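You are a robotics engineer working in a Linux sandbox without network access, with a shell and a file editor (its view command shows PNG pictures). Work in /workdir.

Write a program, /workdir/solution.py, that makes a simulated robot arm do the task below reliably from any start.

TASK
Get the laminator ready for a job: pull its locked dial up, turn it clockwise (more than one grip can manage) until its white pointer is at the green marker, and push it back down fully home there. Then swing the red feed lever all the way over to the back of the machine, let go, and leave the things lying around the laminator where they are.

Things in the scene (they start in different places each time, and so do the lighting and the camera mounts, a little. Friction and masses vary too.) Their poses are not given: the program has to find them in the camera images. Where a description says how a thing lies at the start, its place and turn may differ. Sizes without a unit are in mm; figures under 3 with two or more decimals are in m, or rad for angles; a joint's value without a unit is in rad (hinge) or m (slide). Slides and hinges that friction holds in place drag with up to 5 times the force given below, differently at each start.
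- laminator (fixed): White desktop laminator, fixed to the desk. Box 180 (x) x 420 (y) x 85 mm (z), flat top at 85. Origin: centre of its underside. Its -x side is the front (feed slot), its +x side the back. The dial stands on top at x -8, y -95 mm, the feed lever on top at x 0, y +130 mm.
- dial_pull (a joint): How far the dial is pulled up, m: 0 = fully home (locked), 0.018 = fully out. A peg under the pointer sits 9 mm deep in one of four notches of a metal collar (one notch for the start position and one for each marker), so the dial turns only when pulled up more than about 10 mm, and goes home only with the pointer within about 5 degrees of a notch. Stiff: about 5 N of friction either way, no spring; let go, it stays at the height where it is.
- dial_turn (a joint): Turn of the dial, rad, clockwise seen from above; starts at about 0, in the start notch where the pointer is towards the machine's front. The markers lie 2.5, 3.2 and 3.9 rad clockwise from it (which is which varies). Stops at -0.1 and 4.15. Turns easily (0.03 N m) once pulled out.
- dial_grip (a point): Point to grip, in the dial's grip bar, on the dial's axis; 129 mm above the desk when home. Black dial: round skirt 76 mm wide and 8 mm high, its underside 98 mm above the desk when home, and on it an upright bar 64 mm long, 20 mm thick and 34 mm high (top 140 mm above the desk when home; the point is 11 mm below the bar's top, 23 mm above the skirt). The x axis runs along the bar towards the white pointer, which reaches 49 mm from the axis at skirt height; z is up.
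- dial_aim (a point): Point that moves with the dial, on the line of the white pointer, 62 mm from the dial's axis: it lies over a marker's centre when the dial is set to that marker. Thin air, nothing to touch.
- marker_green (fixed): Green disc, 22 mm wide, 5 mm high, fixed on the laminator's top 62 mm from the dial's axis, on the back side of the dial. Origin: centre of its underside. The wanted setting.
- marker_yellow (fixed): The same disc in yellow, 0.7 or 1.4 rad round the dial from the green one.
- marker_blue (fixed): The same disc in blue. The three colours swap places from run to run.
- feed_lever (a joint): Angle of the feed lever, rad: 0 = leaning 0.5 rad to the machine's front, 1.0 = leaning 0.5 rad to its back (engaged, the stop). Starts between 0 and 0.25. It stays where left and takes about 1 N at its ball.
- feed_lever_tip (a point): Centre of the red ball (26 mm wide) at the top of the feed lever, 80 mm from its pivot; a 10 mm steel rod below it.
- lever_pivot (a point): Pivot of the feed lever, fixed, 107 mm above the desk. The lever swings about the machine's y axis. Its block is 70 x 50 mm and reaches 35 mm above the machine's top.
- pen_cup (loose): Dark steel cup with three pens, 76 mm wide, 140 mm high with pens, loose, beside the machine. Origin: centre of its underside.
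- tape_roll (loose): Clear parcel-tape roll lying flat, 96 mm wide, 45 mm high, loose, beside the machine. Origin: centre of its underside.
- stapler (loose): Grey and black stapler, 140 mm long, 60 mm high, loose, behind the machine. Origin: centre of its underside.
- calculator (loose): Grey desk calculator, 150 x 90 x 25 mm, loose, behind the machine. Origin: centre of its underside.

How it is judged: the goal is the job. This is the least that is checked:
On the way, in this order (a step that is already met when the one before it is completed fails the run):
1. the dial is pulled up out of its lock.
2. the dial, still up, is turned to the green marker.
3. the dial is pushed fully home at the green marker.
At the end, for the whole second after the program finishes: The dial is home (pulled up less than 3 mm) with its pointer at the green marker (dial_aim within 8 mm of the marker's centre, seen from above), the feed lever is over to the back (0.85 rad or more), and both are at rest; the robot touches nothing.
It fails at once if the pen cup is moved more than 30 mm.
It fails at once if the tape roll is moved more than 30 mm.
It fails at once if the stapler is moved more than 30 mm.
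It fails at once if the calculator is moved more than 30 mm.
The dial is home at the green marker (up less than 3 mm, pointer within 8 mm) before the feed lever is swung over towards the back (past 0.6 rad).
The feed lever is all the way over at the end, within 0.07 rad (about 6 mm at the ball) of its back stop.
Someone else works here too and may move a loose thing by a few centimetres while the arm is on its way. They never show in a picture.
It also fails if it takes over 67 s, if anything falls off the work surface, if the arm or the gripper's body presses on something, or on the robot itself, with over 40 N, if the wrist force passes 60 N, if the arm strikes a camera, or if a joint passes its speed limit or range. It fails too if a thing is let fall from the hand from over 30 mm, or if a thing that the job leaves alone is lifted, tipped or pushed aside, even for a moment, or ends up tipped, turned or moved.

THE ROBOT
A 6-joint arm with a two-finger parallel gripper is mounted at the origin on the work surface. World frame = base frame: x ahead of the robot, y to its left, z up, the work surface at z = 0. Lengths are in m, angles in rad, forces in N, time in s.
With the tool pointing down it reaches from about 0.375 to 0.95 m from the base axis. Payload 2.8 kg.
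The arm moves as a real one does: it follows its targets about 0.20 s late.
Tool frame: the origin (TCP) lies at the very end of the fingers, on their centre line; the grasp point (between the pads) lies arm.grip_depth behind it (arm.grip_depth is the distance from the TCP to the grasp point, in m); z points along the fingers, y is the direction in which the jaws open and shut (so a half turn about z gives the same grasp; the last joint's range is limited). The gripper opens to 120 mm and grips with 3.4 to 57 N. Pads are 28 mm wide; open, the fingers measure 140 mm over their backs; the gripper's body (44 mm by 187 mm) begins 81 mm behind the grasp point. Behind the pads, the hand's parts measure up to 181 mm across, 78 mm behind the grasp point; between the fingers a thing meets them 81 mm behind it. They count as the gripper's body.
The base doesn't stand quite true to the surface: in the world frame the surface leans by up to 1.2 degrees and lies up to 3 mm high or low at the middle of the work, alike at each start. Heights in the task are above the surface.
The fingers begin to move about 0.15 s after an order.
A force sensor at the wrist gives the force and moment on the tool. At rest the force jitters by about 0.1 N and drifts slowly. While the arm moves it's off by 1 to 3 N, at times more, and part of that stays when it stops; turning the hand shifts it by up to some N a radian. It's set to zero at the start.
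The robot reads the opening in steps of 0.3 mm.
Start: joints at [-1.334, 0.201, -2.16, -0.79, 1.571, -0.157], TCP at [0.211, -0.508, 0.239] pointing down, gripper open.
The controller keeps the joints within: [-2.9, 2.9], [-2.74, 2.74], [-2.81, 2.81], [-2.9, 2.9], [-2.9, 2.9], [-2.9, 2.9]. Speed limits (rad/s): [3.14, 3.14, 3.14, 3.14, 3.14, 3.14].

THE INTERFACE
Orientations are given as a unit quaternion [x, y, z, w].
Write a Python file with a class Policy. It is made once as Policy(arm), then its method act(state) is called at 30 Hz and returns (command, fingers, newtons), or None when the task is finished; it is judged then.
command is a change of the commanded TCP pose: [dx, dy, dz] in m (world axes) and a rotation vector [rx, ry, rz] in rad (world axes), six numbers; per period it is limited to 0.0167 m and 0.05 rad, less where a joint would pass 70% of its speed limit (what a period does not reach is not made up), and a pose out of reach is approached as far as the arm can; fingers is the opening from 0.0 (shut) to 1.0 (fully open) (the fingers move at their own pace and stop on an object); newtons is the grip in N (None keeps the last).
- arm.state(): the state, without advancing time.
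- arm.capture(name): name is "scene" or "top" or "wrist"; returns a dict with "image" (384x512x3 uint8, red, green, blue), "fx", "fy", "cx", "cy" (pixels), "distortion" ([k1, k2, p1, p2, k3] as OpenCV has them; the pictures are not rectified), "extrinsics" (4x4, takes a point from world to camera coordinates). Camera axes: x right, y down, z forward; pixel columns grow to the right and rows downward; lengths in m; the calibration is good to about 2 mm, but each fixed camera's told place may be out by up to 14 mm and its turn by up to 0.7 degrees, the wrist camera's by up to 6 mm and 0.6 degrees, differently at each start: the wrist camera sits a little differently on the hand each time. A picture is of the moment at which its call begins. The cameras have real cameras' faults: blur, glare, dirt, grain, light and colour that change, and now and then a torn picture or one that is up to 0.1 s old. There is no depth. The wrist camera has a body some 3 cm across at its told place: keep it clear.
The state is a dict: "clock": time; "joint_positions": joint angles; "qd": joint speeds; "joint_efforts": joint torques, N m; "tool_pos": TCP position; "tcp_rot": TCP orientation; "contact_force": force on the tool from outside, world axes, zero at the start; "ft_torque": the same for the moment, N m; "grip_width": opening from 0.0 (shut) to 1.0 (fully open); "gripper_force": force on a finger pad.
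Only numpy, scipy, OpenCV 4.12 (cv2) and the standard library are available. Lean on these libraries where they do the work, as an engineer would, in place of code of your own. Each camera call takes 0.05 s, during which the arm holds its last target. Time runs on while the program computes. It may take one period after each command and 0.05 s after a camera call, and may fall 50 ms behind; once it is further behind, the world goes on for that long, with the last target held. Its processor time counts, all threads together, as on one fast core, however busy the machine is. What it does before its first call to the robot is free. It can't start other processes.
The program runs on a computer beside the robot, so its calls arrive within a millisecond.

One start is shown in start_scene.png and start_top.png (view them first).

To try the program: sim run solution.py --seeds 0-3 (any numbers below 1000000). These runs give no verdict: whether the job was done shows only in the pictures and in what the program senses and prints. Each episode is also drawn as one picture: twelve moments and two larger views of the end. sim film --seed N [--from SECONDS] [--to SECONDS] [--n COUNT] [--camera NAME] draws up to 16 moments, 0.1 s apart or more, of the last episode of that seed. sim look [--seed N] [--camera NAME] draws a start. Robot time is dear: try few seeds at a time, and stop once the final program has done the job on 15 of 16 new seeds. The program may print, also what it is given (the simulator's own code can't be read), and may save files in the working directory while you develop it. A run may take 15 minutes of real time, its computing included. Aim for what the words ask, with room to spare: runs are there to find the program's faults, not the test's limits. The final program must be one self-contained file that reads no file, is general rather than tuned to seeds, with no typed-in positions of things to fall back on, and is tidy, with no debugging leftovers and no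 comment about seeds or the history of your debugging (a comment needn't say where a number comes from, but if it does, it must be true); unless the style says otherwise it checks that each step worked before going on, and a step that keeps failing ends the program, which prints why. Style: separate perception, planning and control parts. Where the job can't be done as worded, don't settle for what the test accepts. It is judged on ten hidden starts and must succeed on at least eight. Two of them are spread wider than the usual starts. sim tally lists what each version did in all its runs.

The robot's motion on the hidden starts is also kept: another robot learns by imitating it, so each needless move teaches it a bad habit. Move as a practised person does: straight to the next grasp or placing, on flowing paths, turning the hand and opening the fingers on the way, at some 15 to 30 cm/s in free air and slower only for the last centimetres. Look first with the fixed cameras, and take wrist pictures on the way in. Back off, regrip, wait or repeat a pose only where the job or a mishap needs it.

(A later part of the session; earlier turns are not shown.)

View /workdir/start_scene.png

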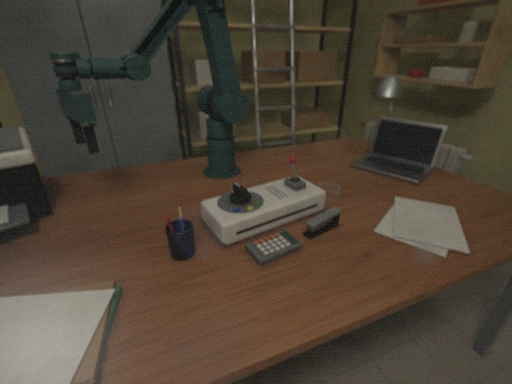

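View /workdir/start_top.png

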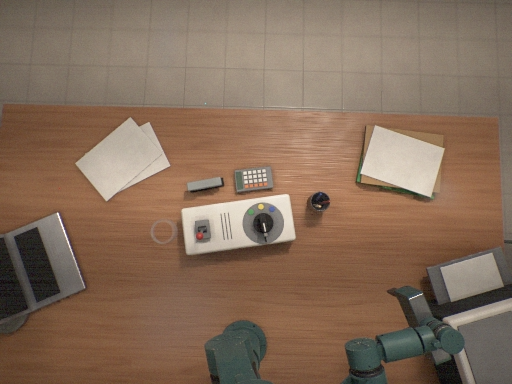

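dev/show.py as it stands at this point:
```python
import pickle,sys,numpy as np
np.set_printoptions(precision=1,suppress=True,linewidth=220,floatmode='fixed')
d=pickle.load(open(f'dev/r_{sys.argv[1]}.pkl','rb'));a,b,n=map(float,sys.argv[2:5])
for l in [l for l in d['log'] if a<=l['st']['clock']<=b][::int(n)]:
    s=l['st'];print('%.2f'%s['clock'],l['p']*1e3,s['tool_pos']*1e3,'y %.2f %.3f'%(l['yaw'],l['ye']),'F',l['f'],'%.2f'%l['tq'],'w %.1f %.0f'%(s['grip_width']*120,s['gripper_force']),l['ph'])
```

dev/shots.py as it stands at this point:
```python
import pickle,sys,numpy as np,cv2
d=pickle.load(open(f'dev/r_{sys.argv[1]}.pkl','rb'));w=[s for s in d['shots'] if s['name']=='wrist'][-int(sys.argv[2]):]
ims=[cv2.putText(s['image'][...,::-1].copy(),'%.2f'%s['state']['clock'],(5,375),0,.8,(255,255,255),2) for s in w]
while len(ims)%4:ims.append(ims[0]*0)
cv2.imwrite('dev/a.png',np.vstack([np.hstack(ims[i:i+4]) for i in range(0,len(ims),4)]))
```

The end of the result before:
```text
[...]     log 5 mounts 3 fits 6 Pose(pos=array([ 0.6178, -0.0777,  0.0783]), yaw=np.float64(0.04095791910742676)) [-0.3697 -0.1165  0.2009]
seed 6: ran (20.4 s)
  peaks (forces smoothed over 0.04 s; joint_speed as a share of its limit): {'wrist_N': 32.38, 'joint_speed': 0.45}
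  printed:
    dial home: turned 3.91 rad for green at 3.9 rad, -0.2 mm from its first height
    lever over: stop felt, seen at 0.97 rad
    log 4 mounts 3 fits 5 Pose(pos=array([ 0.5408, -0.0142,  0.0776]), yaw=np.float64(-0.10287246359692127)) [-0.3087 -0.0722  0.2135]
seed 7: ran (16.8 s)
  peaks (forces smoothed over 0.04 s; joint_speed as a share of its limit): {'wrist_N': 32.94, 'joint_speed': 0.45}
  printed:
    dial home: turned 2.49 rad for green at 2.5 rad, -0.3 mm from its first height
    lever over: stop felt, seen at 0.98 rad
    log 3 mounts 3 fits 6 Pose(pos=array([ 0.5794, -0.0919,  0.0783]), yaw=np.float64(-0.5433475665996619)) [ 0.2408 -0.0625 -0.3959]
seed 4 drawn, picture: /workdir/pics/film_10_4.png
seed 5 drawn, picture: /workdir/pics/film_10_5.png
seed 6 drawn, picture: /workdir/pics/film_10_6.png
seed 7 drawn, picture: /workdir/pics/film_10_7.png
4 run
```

```bash
cd /workdir; python3 dev/show.py 2 6 40 3; python3 dev/show.py 4 5.8 7.6 3;python3 dev/show.py 4 9 10.6 3; python3 dev/shots.py 2 12
```

View /workdir/dev/a.png

```text
6.00 [551.9 -56.5 127.9] [550.0 -56.4 127.4] y -1.24 0.319 F [-5.1 -4.1 -1.3] 0.10 w 19.8 48 turn_dial/twist/follow
6.10 [551.7 -56.6 127.9] [549.8 -56.5 127.4] y -1.38 0.320 F [-6.8 -3.2  0.8] 0.10 w 19.8 48 turn_dial/twist/follow
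6.20 [551.3 -56.7 127.9] [549.6 -56.6 127.4] y -1.52 0.320 F [-7.8 -2.9  3.0] 0.10 w 19.8 48 turn_dial/twist/follow
6.30 [550.9 -56.8 127.9] [549.4 -56.7 127.4] y -1.67 0.321 F [-9.9 -3.8  4.7] 0.11 w 19.8 48 turn_dial/twist/follow
6.40 [550.4 -56.9 127.9] [549.2 -56.7 127.4] y -1.81 0.321 F [-9.8 -3.8  6.3] 0.09 w 19.8 48 turn_dial/twist/follow
6.50 [549.9 -57.0 127.9] [549.0 -56.7 127.4] y -1.95 0.321 F [-11.0  -3.0   7.6] 0.11 w 19.8 48 turn_dial/twist/follow
6.60 [549.4 -57.1 127.9] [548.7 -56.7 127.3] y -2.09 0.322 F [-10.9  -3.0   9.1] 0.07 w 19.8 48 turn_dial/twist/follow
6.70 [548.8 -57.1 127.9] [548.5 -56.6 127.3] y -2.23 0.322 F [-10.9  -3.5  10.0] 0.09 w 19.8 48 turn_dial/twist/follow
6.80 [548.3 -57.2 127.9] [548.3 -56.5 127.3] y -2.38 0.323 F [-11.1  -2.1  10.6] 0.08 w 19.8 48 turn_dial/twist/follow
6.90 [547.8 -57.2 127.9] [548.1 -56.4 127.3] y -2.52 0.321 F [-9.2 -2.3 11.3] 0.08 w 19.8 48 turn_dial/twist/follow
7.00 [547.4 -57.2 127.9] [547.9 -56.3 127.2] y -2.63 0.296 F [-8.5 -2.7 11.3] 0.08 w 19.8 48 turn_dial/twist/follow
7.10 [547.0 -57.3 127.9] [547.7 -56.1 127.2] y -2.71 0.233 F [-8.2 -2.3 10.9] 0.10 w 19.8 48 turn_dial/twist/follow
7.20 [546.7 -57.3 127.9] [547.6 -56.0 127.1] y -2.73 0.147 F [-7.2 -2.2 10.9] 0.09 w 19.8 48 turn_dial/twist/follow
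7.30 [546.5 -57.3 127.9] [547.5 -55.9 127.1] y -2.73 0.073 F [-5.2 -2.0 11.1] 0.06 w 19.8 48 turn_dial/twist/follow
7.40 [546.3 -57.3 127.0] [547.4 -55.8 127.1] y -2.73 0.033 F [-4.8 -1.9 10.2] 0.09 w 19.8 48 seat_dial/press_dial/slide
7.50 [546.2 -57.3 125.1] [547.4 -55.8 127.2] y -2.73 0.016 F [-4.1 -2.1  9.0] 0.09 w 19.8 48 seat_dial/press_dial/slide
7.60 [546.1 -57.3 123.1] [547.4 -55.8 127.2] y -2.73 0.010 F [-3.0 -2.2  6.7] 0.10 w 19.8 48 seat_dial/press_dial/slide
7.70 [546.1 -57.3 121.1] [547.4 -55.8 127.2] y -2.73 0.007 F [-2.8 -2.3  4.3] 0.09 w 19.8 48 seat_dial/press_dial/slide
7.80 [545.7 -57.3 119.1] [547.4 -55.8 126.4] y -2.73 0.007 F [-7.0 -1.3 10.9] 0.07 w 19.8 48 seat_dial/press_dial/slide
7.90 [545.4 -57.3 117.1] [547.4 -55.8 124.6] y -2.73 0.007 F [-6.8 -0.9 11.2] 0.06 w 19.8 48 seat_dial/press_dial/slide
8.00 [545.2 -57.3 115.1] [547.4 -55.8 122.8] y -2.73 0.007 F [-6.7 -0.9 11.2] 0.07 w 19.8 48 seat_dial/press_dial/slide
8.10 [544.9 -57.3 113.1] [547.4 -55.8 121.0] y -2.73 0.007 F [-6.3 -1.9 11.1] 0.06 w 19.8 48 seat_dial/press_dial/slide
8.20 [544.7 -57.3 111.1] [547.4 -55.8 119.2] y -2.73 0.007 F [-5.4 -1.7 11.1] 0.07 w 19.8 48 seat_dial/press_dial/slide
8.30 [544.5 -57.3 109.1] [547.4 -55.9 117.3] y -2.73 0.007 F [-5.2 -1.5 11.6] 0.07 w 19.8 48 seat_dial/press_dial/slide
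8.40 [544.3 -57.3 107.5] [547.4 -55.9 115.5] y -2.73 0.007 F [-4.9 -1.8 11.2] 0.06 w 19.8 48 seat_dial/press_dial/slide
8.50 [544.1 -57.3 106.5] [547.4 -55.9 113.7] y -2.73 0.007 F [-4.8 -2.1 11.2] 0.07 w 19.8 48 seat_dial/press_dial/slide
8.60 [544.0 -57.3 105.7] [547.4 -55.9 112.2] y -2.73 0.007 F [-4.0 -2.6 10.9] 0.08 w 19.8 48 seat_dial/press_dial/slide
8.70 [543.9 -57.4 104.9] [547.4 -55.9 111.1] y -2.73 0.006 F [-3.5 -2.5 11.1] 0.07 w 19.8 48 seat_dial/press_dial/slide
8.80 [543.7 -57.4 104.1] [547.4 -55.9 110.7] y -2.73 0.007 F [-8.2 -1.5 18.3] 0.05 w 19.8 48 seat_dial/press_dial/slide
8.90 [546.7 -56.2 109.4] [547.5 -55.9 110.6] y -2.73 0.001 F [-13.4  -0.3  26.4] 0.03 w 19.8 48 seat_dial/press_dial/relax
9.00 [547.5 -55.9 110.7] [547.5 -55.9 110.6] y -2.73 0.000 F [-14.8  -0.2  28.4] 0.02 w 19.8 48 seat_dial
9.15 [547.5 -55.9 110.7] [547.4 -55.9 110.6] y -2.73 -0.000 F [-7.0 -1.5 21.3] 0.06 w 19.8 48 seat_dial/release/wait
9.25 [547.5 -55.9 111.3] [542.3 -52.6 105.4] y -2.73 0.000 F [-3.5  2.4 -6.3] 0.00 w 37.6 0 swing_lever/fly
9.35 [547.5 -55.9 115.4] [544.7 -53.4 107.4] y -2.73 0.000 F [-1.4  1.8 -2.9] -0.00 w 56.6 0 swing_lever/fly
9.45 [547.5 -55.9 124.7] [544.8 -53.6 108.7] y -2.73 0.001 F [-1.0  1.3 -3.7] -0.01 w 59.7 0 swing_lever/fly
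9.55 [547.6 -55.4 138.7] [545.8 -53.9 113.8] y -2.72 -0.004 F [-0.8  1.4 -3.6] -0.02 w 59.9 0 swing_lever/fly
9.65 [548.3 -52.1 154.7] [546.4 -54.0 123.1] y -2.69 -0.039 F [-1.2  1.2 -3.8] -0.01 w 59.9 0 swing_lever/fly
9.75 [549.9 -44.5 170.7] [547.1 -54.1 136.2] y -2.60 -0.113 F [-1.1  1.7 -3.1] -0.01 w 59.9 0 swing_lever/fly
9.85 [552.3 -33.1 186.7] [547.8 -53.2 151.1] y -2.48 -0.204 F [-1.8 -0.2 -3.5] -0.01 w 59.9 0 swing_lever/fly
9.95 [555.1 -20.2 201.6] [549.3 -46.8 166.8] y -2.34 -0.270 F [-1.9 -0.1 -3.6] -0.02 w 59.9 0 swing_lever/fly
10.05 [557.8  -7.2 212.6] [551.5 -36.8 182.6] y -2.20 -0.303 F [-3.2  0.9 -3.9] -0.01 w 59.9 0 swing_lever/fly
10.15 [560.6   5.7 218.3] [554.3 -24.9 197.5] y -2.05 -0.316 F [-2.2  1.0 -3.4] 0.00 w 59.9 0 swing_lever/fly
10.25 [563.3  18.7 219.7] [557.2 -12.3 209.1] y -1.91 -0.320 F [-1.1  2.1 -3.2] 0.01 w 59.9 0 swing_lever/fly
10.35 [566.1  31.7 219.7] [559.8   0.6 215.9] y -1.77 -0.322 F [-1.7  1.4 -4.4] -0.00 w 59.9 0 swing_lever/fly
10.45 [568.9  44.7 219.7] [562.2  13.6 218.7] y -1.63 -0.322 F [-1.5  1.3 -4.1] -0.00 w 59.9 0 swing_lever/fly
10.55 [571.6  57.7 219.7] [565.1  26.5 221.7] y -1.49 -0.323 F [-2.2  0.7 -3.5] -0.02 w 59.9 0 swing_lever/fly
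10.65 [574.4  70.6 219.7] [568.6  39.4 224.5] y -1.34 -0.323 F [-2.0 -0.0 -3.3] -0.01 w 59.9 0 swing_lever/fly
10.75 [577.1  83.6 219.7] [571.1  52.3 224.5] y -1.20 -0.323 F [-1.6 -0.8 -4.5] -0.01 w 59.9 0 swing_lever/fly
10.90 [580.0  97.0 219.7] [575.1  71.4 224.6] y -1.06 -0.266 F [-2.4  0.9 -3.6] -0.01 w 59.9 0 swing_lever/fly
11.00 [582.9 110.6 219.7] [577.1  80.8 224.5] y -0.91 -0.305 F [-1.2  0.6 -3.3] -0.02 w 59.9 0 swing_lever/fly
11.15 [585.8 124.1 219.7] [580.6  97.1 224.5] y -0.76 -0.279 F [-1.2 -0.1 -3.4] -0.01 w 59.9 0 swing_lever/fly
11.30 [588.7 137.7 219.7] [584.1 112.9 224.5] y -0.61 -0.250 F [-1.6 -0.0 -3.7] -0.01 w 59.9 0 swing_lever/fly
11.40 [591.5 151.3 218.5] [586.2 122.6 224.5] y -0.46 -0.293 F [-1.4 -0.2 -4.0] 0.01 w 59.9 0 swing_lever/fly
11.55 [594.4 164.9 208.6] [589.8 139.3 224.1] y -0.31 -0.263 F [-1.1  0.8 -3.8] -0.01 w 59.9 0 swing_lever/fly
11.65 [595.9 166.3 196.2] [592.0 148.6 222.6] y -0.29 -0.175 F [-0.4 -0.3 -2.6] 0.01 w 59.9 0 swing_lever/fly
11.80 [597.9 165.5 180.2] [591.8 160.3 207.7] y -0.29 -0.051 F [-1.0 -0.2 -4.5] 0.00 w 59.9 0 swing_lever/fly
11.95 [598.9 165.0 168.5] [597.1 163.5 192.9] y -0.29 -0.014 F [-1.1 -0.5 -3.0] -0.02 w 59.9 0 swing_lever/fly
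12.05 [599.4 164.8 165.2] [599.3 164.1 183.0] y -0.29 -0.006 F [-1.2 -0.9 -3.7] 0.01 w 59.9 0 swing_lever/fly
12.15 [599.6 164.7 164.5] [601.4 164.5 175.2] y -0.29 -0.003 F [-0.6 -0.5 -3.4] -0.01 w 59.9 0 swing_lever/fly
12.25 [599.6 164.7 164.5] [600.0 164.5 168.1] y -0.29 -0.001 F [-0.1  0.2 -0.7] -0.03 w 59.9 0 swing_lever/grip/follow
12.35 [599.6 164.7 164.5] [600.3 164.7 166.3] y -0.29 -0.001 F [ 0.1 -0.2  0.6] -0.03 w 59.9 0 swing_lever/grip/follow
12.45 [599.6 164.7 164.5] [600.3 164.8 165.7] y -0.29 -0.000 F [-0.2 -0.2  0.2] -0.03 w 54.8 0 swing_lever/grip/follow
12.55 [599.6 164.7 164.5] [600.1 164.8 165.3] y -0.29 -0.000 F [ 0.1 -0.2  0.1] -0.01 w 36.0 0 swing_lever/grip/follow
12.65 [599.8 164.6 164.6] [600.0 164.4 165.1] y -0.29 -0.000 F [-1.8 -1.1  2.8] -0.04 w 25.1 16 swing_lever/carry_ball/follow
12.75 [601.5 164.1 165.1] [600.0 164.4 165.1] y -0.29 -0.000 F [-2.1 -1.5  3.2] -0.04 w 25.1 16 swing_lever/carry_ball/follow
12.85 [606.6 162.5 166.6] [600.1 164.4 165.1] y -0.29 -0.000 F [-3.4 -1.8  5.5] -0.04 w 25.1 16 swing_lever/carry_ball/follow
12.95 [615.3 159.8 168.4] [600.5 164.4 165.1] y -0.29 0.001 F [-5.8 -2.7 10.5] -0.07 w 25.1 16 swing_lever/carry_ball/follow
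13.05 [626.2 156.2 169.1] [604.7 163.3 166.2] y -0.29 0.003 F [-6.6 -6.6  9.3] -0.13 w 25.1 16 swing_lever/carry_ball/follow
13.15 [637.1 152.4 168.0] [612.1 161.1 167.3] y -0.29 0.005 F [-5.7 -8.5  7.9] -0.05 w 25.1 16 swing_lever/carry_ball/follow
13.25 [647.1 149.0 165.5] [621.8 158.2 167.7] y -0.29 0.005 F [-4.3 -7.4  6.4] -0.04 w 25.1 16 swing_lever/carry_ball/follow
13.35 [654.2 146.5 162.7] [632.2 155.0 166.8] y -0.29 0.005 F [-4.5 -6.2  5.8] -0.06 w 25.1 16 swing_lever/carry_ball/follow
13.45 [658.3 145.0 160.7] [641.8 152.1 164.6] y -0.29 0.005 F [-2.0 -5.6  4.9] -0.03 w 25.1 16 swing_lever/carry_ball/follow
13.55 [659.9 144.3 159.9] [649.1 149.9 162.0] y -0.29 0.005 F [-1.5 -4.9  4.1] -0.02 w 25.1 16 swing_lever/carry_ball/follow
13.65 [660.7 144.0 159.5] [653.8 148.5 159.8] y -0.29 0.005 F [-1.6 -3.5  3.5] -0.01 w 25.1 16 swing_lever/carry_ball/follow
13.75 [661.4 143.7 159.0] [656.3 147.7 158.5] y -0.29 0.005 F [-1.7 -2.4  1.7] -0.01 w 25.1 16 swing_lever/carry_ball/follow
13.85 [661.9 143.5 158.7] [657.5 147.4 157.8] y -0.29 0.004 F [-8.9 -0.3  6.0] -0.00 w 25.1 16 swing_lever/release/wait
13.95 [661.9 143.5 158.7] [657.8 147.4 157.6] y -0.29 0.004 F [-17.9  -0.1  13.6] -0.00 w 25.1 16 swing_lever/release/wait
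14.05 [661.9 143.5 158.7] [659.8 146.7 157.7] y -0.29 0.003 F [ 1.2  1.4 -0.3] -0.01 w 31.2 0 swing_lever/leave_lever
14.20 [661.9 143.5 163.9] [660.9 145.5 157.9] y -0.29 0.002 F [-0.3 -0.5  0.2] -0.02 w 57.9 0 swing_lever/leave_lever
14.30 [661.9 143.5 175.0] [661.5 145.0 158.3] y -0.29 0.001 F [-0.2 -0.1  0.1] -0.02 w 59.7 0 swing_lever/leave_lever
14.45 [661.9 143.5 198.5] [659.6 144.2 161.9] y -0.29 0.000 F [-0.5 -1.3 -0.2] -0.03 w 59.9 0 swing_lever/leave_lever
14.55 [661.9 143.5 211.5] [660.4 143.8 173.6] y -0.29 0.000 F [-0.3 -0.5 -0.8] -0.03 w 59.9 0 swing_lever/leave_lever
14.70 [661.9 143.5 219.4] [663.1 144.1 200.0] y -0.29 0.000 F [-0.8 -0.2  0.8] -0.03 w 59.9 0 swing_lever/leave_lever
14.80 [661.9 143.5 219.7] [662.0 143.9 208.8] y -0.29 0.000 F [-0.3 -1.0  0.4] -0.03 w 59.9 0 swing_lever/leave_lever
14.90 [661.9 143.5 219.7] [662.2 143.9 215.7] y -0.29 0.000 F [ 0.2 -0.2  0.2] -0.00 w 59.9 0 swing_lever/leave_lever
15.00 [661.9 143.5 219.7] [661.9 143.7 218.0] y -0.29 0.000 F [-0.2 -0.6  0.2] -0.03 w 59.9 0 swing_lever/leave_lever
15.10 [661.9 143.5 219.7] [661.5 143.7 218.3] y -0.29 0.000 F [-0.2 -0.7 -0.0] -0.01 w 59.9 0 
5.80 [543.1 -15.6 127.8] [541.2 -15.0 127.3] y -0.62 0.306 F [ 1.9 -3.4 -5.9] 0.16 w 19.8 48 turn_dial/twist/follow
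5.90 [543.1 -15.7 127.8] [541.2 -15.0 127.3] y -0.77 0.316 F [ 0.7 -2.8 -3.8] 0.16 w 19.8 48 turn_dial/twist/follow
6.00 [543.1 -15.7 127.8] [541.2 -15.1 127.3] y -0.91 0.319 F [-0.2 -3.0 -3.1] 0.17 w 19.8 48 turn_dial/twist/follow
6.10 [543.1 -15.8 127.8] [541.2 -15.2 127.3] y -1.05 0.321 F [-1.2 -3.7 -1.6] 0.16 w 19.8 48 turn_dial/twist/follow
6.20 [543.1 -15.9 127.8] [541.1 -15.2 127.3] y -1.19 0.321 F [-1.3 -3.1 -1.0] 0.16 w 19.8 48 turn_dial/twist/follow
6.30 [543.1 -16.0 127.8] [541.1 -15.3 127.3] y -1.33 0.322 F [-1.4 -3.6 -0.8] 0.17 w 19.8 48 turn_dial/twist/follow
6.40 [543.1 -16.1 127.8] [541.0 -15.4 127.3] y -1.48 0.322 F [-2.7 -3.6 -0.1] 0.21 w 19.8 48 turn_dial/twist/follow
6.50 [543.1 -16.2 127.8] [540.9 -15.4 127.3] y -1.62 0.322 F [-2.9 -3.6  0.8] 0.16 w 19.8 48 turn_dial/twist/follow
6.60 [543.0 -16.3 127.8] [540.9 -15.4 127.2] y -1.76 0.321 F [-3.3 -4.7  1.7] 0.18 w 19.8 48 turn_dial/twist/follow
6.70 [542.9 -16.4 127.8] [540.8 -15.4 127.2] y -1.88 0.300 F [-3.9 -3.6  2.5] 0.17 w 19.8 48 turn_dial/twist/follow
6.80 [542.8 -16.5 127.8] [540.7 -15.4 127.2] y -1.96 0.242 F [-4.1 -3.8  4.5] 0.17 w 19.8 48 turn_dial/twist/follow
6.90 [542.6 -16.7 127.8] [540.6 -15.4 127.2] y -1.99 0.157 F [-4.7 -4.8  4.9] 0.15 w 19.8 48 turn_dial/twist/follow
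7.00 [542.5 -16.8 127.8] [540.6 -15.4 127.2] y -1.99 0.080 F [-5.3 -4.3  5.1] 0.16 w 19.8 48 turn_dial/twist/follow
7.10 [542.5 -16.8 127.8] [540.5 -15.4 127.2] y -1.99 0.035 F [-4.6 -4.2  4.8] 0.14 w 19.8 48 turn_dial/regrip_dial/release
7.20 [542.5 -16.8 127.8] [540.5 -14.7 127.1] y -1.99 0.016 F [ 0.4 -4.2 -1.1] -0.01 w 20.8 0 turn_dial/regrip_dial/release
7.30 [542.5 -16.8 127.8] [541.7 -13.8 127.9] y -1.99 0.003 F [ 2.0 -0.4  1.6] 0.00 w 41.9 0 turn_dial/regrip_dial/shift
7.40 [542.5 -16.8 127.8] [541.8 -13.6 127.9] y -1.95 -0.035 F [ 2.2 -0.0  1.0] 0.01 w 69.5 0 turn_dial/regrip_dial/shift
7.50 [542.4 -16.7 127.8] [542.1 -13.6 128.1] y -1.87 -0.111 F [ 2.1 -0.0  0.5] 0.02 w 88.8 0 turn_dial/regrip_dial/shift
7.60 [542.4 -16.7 127.8] [541.9 -14.5 127.6] y -1.75 -0.198 F [ 1.9 -0.5  0.5] -0.00 w 91.6 0 turn_dial/regrip_dial/shift
9.00 [541.7 -15.5 127.8] [542.1 -14.6 127.7] y 0.24 -0.319 F [0.5 0.7 1.4] -0.02 w 91.9 0 turn_dial/regrip_dial/shift
9.10 [541.6 -15.4 127.8] [542.2 -14.6 127.8] y 0.38 -0.320 F [0.0 0.3 0.5] -0.02 w 91.9 0 turn_dial/regrip_dial/shift
9.20 [541.5 -15.3 127.8] [542.2 -14.7 127.8] y 0.53 -0.320 F [ 0.1 -0.5  1.6] -0.02 w 91.9 0 turn_dial/regrip_dial/shift
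9.30 [541.5 -15.3 127.8] [542.2 -14.7 127.8] y 0.67 -0.320 F [ 0.6 -0.2  0.9] -0.03 w 91.9 0 turn_dial/regrip_dial/shift
9.40 [541.4 -15.2 127.8] [542.2 -14.7 127.8] y 0.81 -0.320 F [ 0.6 -0.2  0.4] -0.05 w 91.9 0 turn_dial/regrip_dial/shift
9.50 [541.4 -15.1 127.8] [542.2 -14.7 127.8] y 0.95 -0.316 F [-0.3 -0.7  0.4] -0.06 w 91.9 0 turn_dial/regrip_dial/shift
9.60 [541.4 -15.0 127.8] [542.2 -14.7 127.8] y 1.06 -0.286 F [-0.2 -0.6  1.1] -0.06 w 91.9 0 turn_dial/regrip_dial/shift
9.70 [541.3 -15.0 127.8] [541.6 -14.5 127.4] y 1.12 -0.218 F [-0.0 -0.7  0.3] -0.06 w 91.9 0 turn_dial/regrip_dial/shift
9.80 [541.3 -15.0 127.8] [541.6 -14.5 127.4] y 1.15 -0.131 F [ 0.2 -0.8  1.4] -0.05 w 91.9 0 turn_dial/regrip_dial/shift
9.90 [541.3 -15.0 127.8] [541.6 -14.5 127.4] y 1.15 -0.062 F [0.0 0.0 0.0] 0.00 w 91.9 0 turn_dial/regrip_dial/grip_dial
10.00 [541.3 -15.0 127.8] [541.5 -14.5 127.4] y 1.15 -0.025 F [ 0.0 -0.4 -0.5] -0.00 w 91.9 0 turn_dial/regrip_dial/grip_dial
10.10 [541.3 -15.0 127.8] [541.8 -14.6 127.6] y 1.15 -0.010 F [-0.1 -0.4  0.3] 0.01 w 90.9 0 turn_dial/regrip_dial/grip_dial
10.20 [541.3 -15.0 127.8] [541.8 -14.6 127.6] y 1.15 -0.004 F [ 0.4 -0.9  0.3] -0.01 w 76.7 0 turn_dial/regrip_dial/grip_dial
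10.30 [541.3 -15.0 127.8] [541.1 -14.7 127.2] y 1.15 -0.002 F [ 0.2 -0.9 -0.2] -0.00 w 50.3 0 turn_dial/regrip_dial/grip_dial
10.40 [541.3 -15.0 127.8] [541.1 -14.8 127.3] y 1.15 -0.001 F [-0.2 -0.9  0.0] -0.00 w 22.1 0 turn_dial/regrip_dial/grip_dial
10.50 [541.2 -15.0 127.8] [540.8 -14.6 127.2] y 1.14 0.005 F [-2.5  0.4  2.5] 0.08 w 19.8 48 turn_dial/twist/follow
10.60 [541.1 -15.0 127.8] [540.8 -14.6 127.2] y 1.11 0.042 F [-3.5  0.5  3.4] 0.05 w 19.8 48 turn_dial/twist/follow
```

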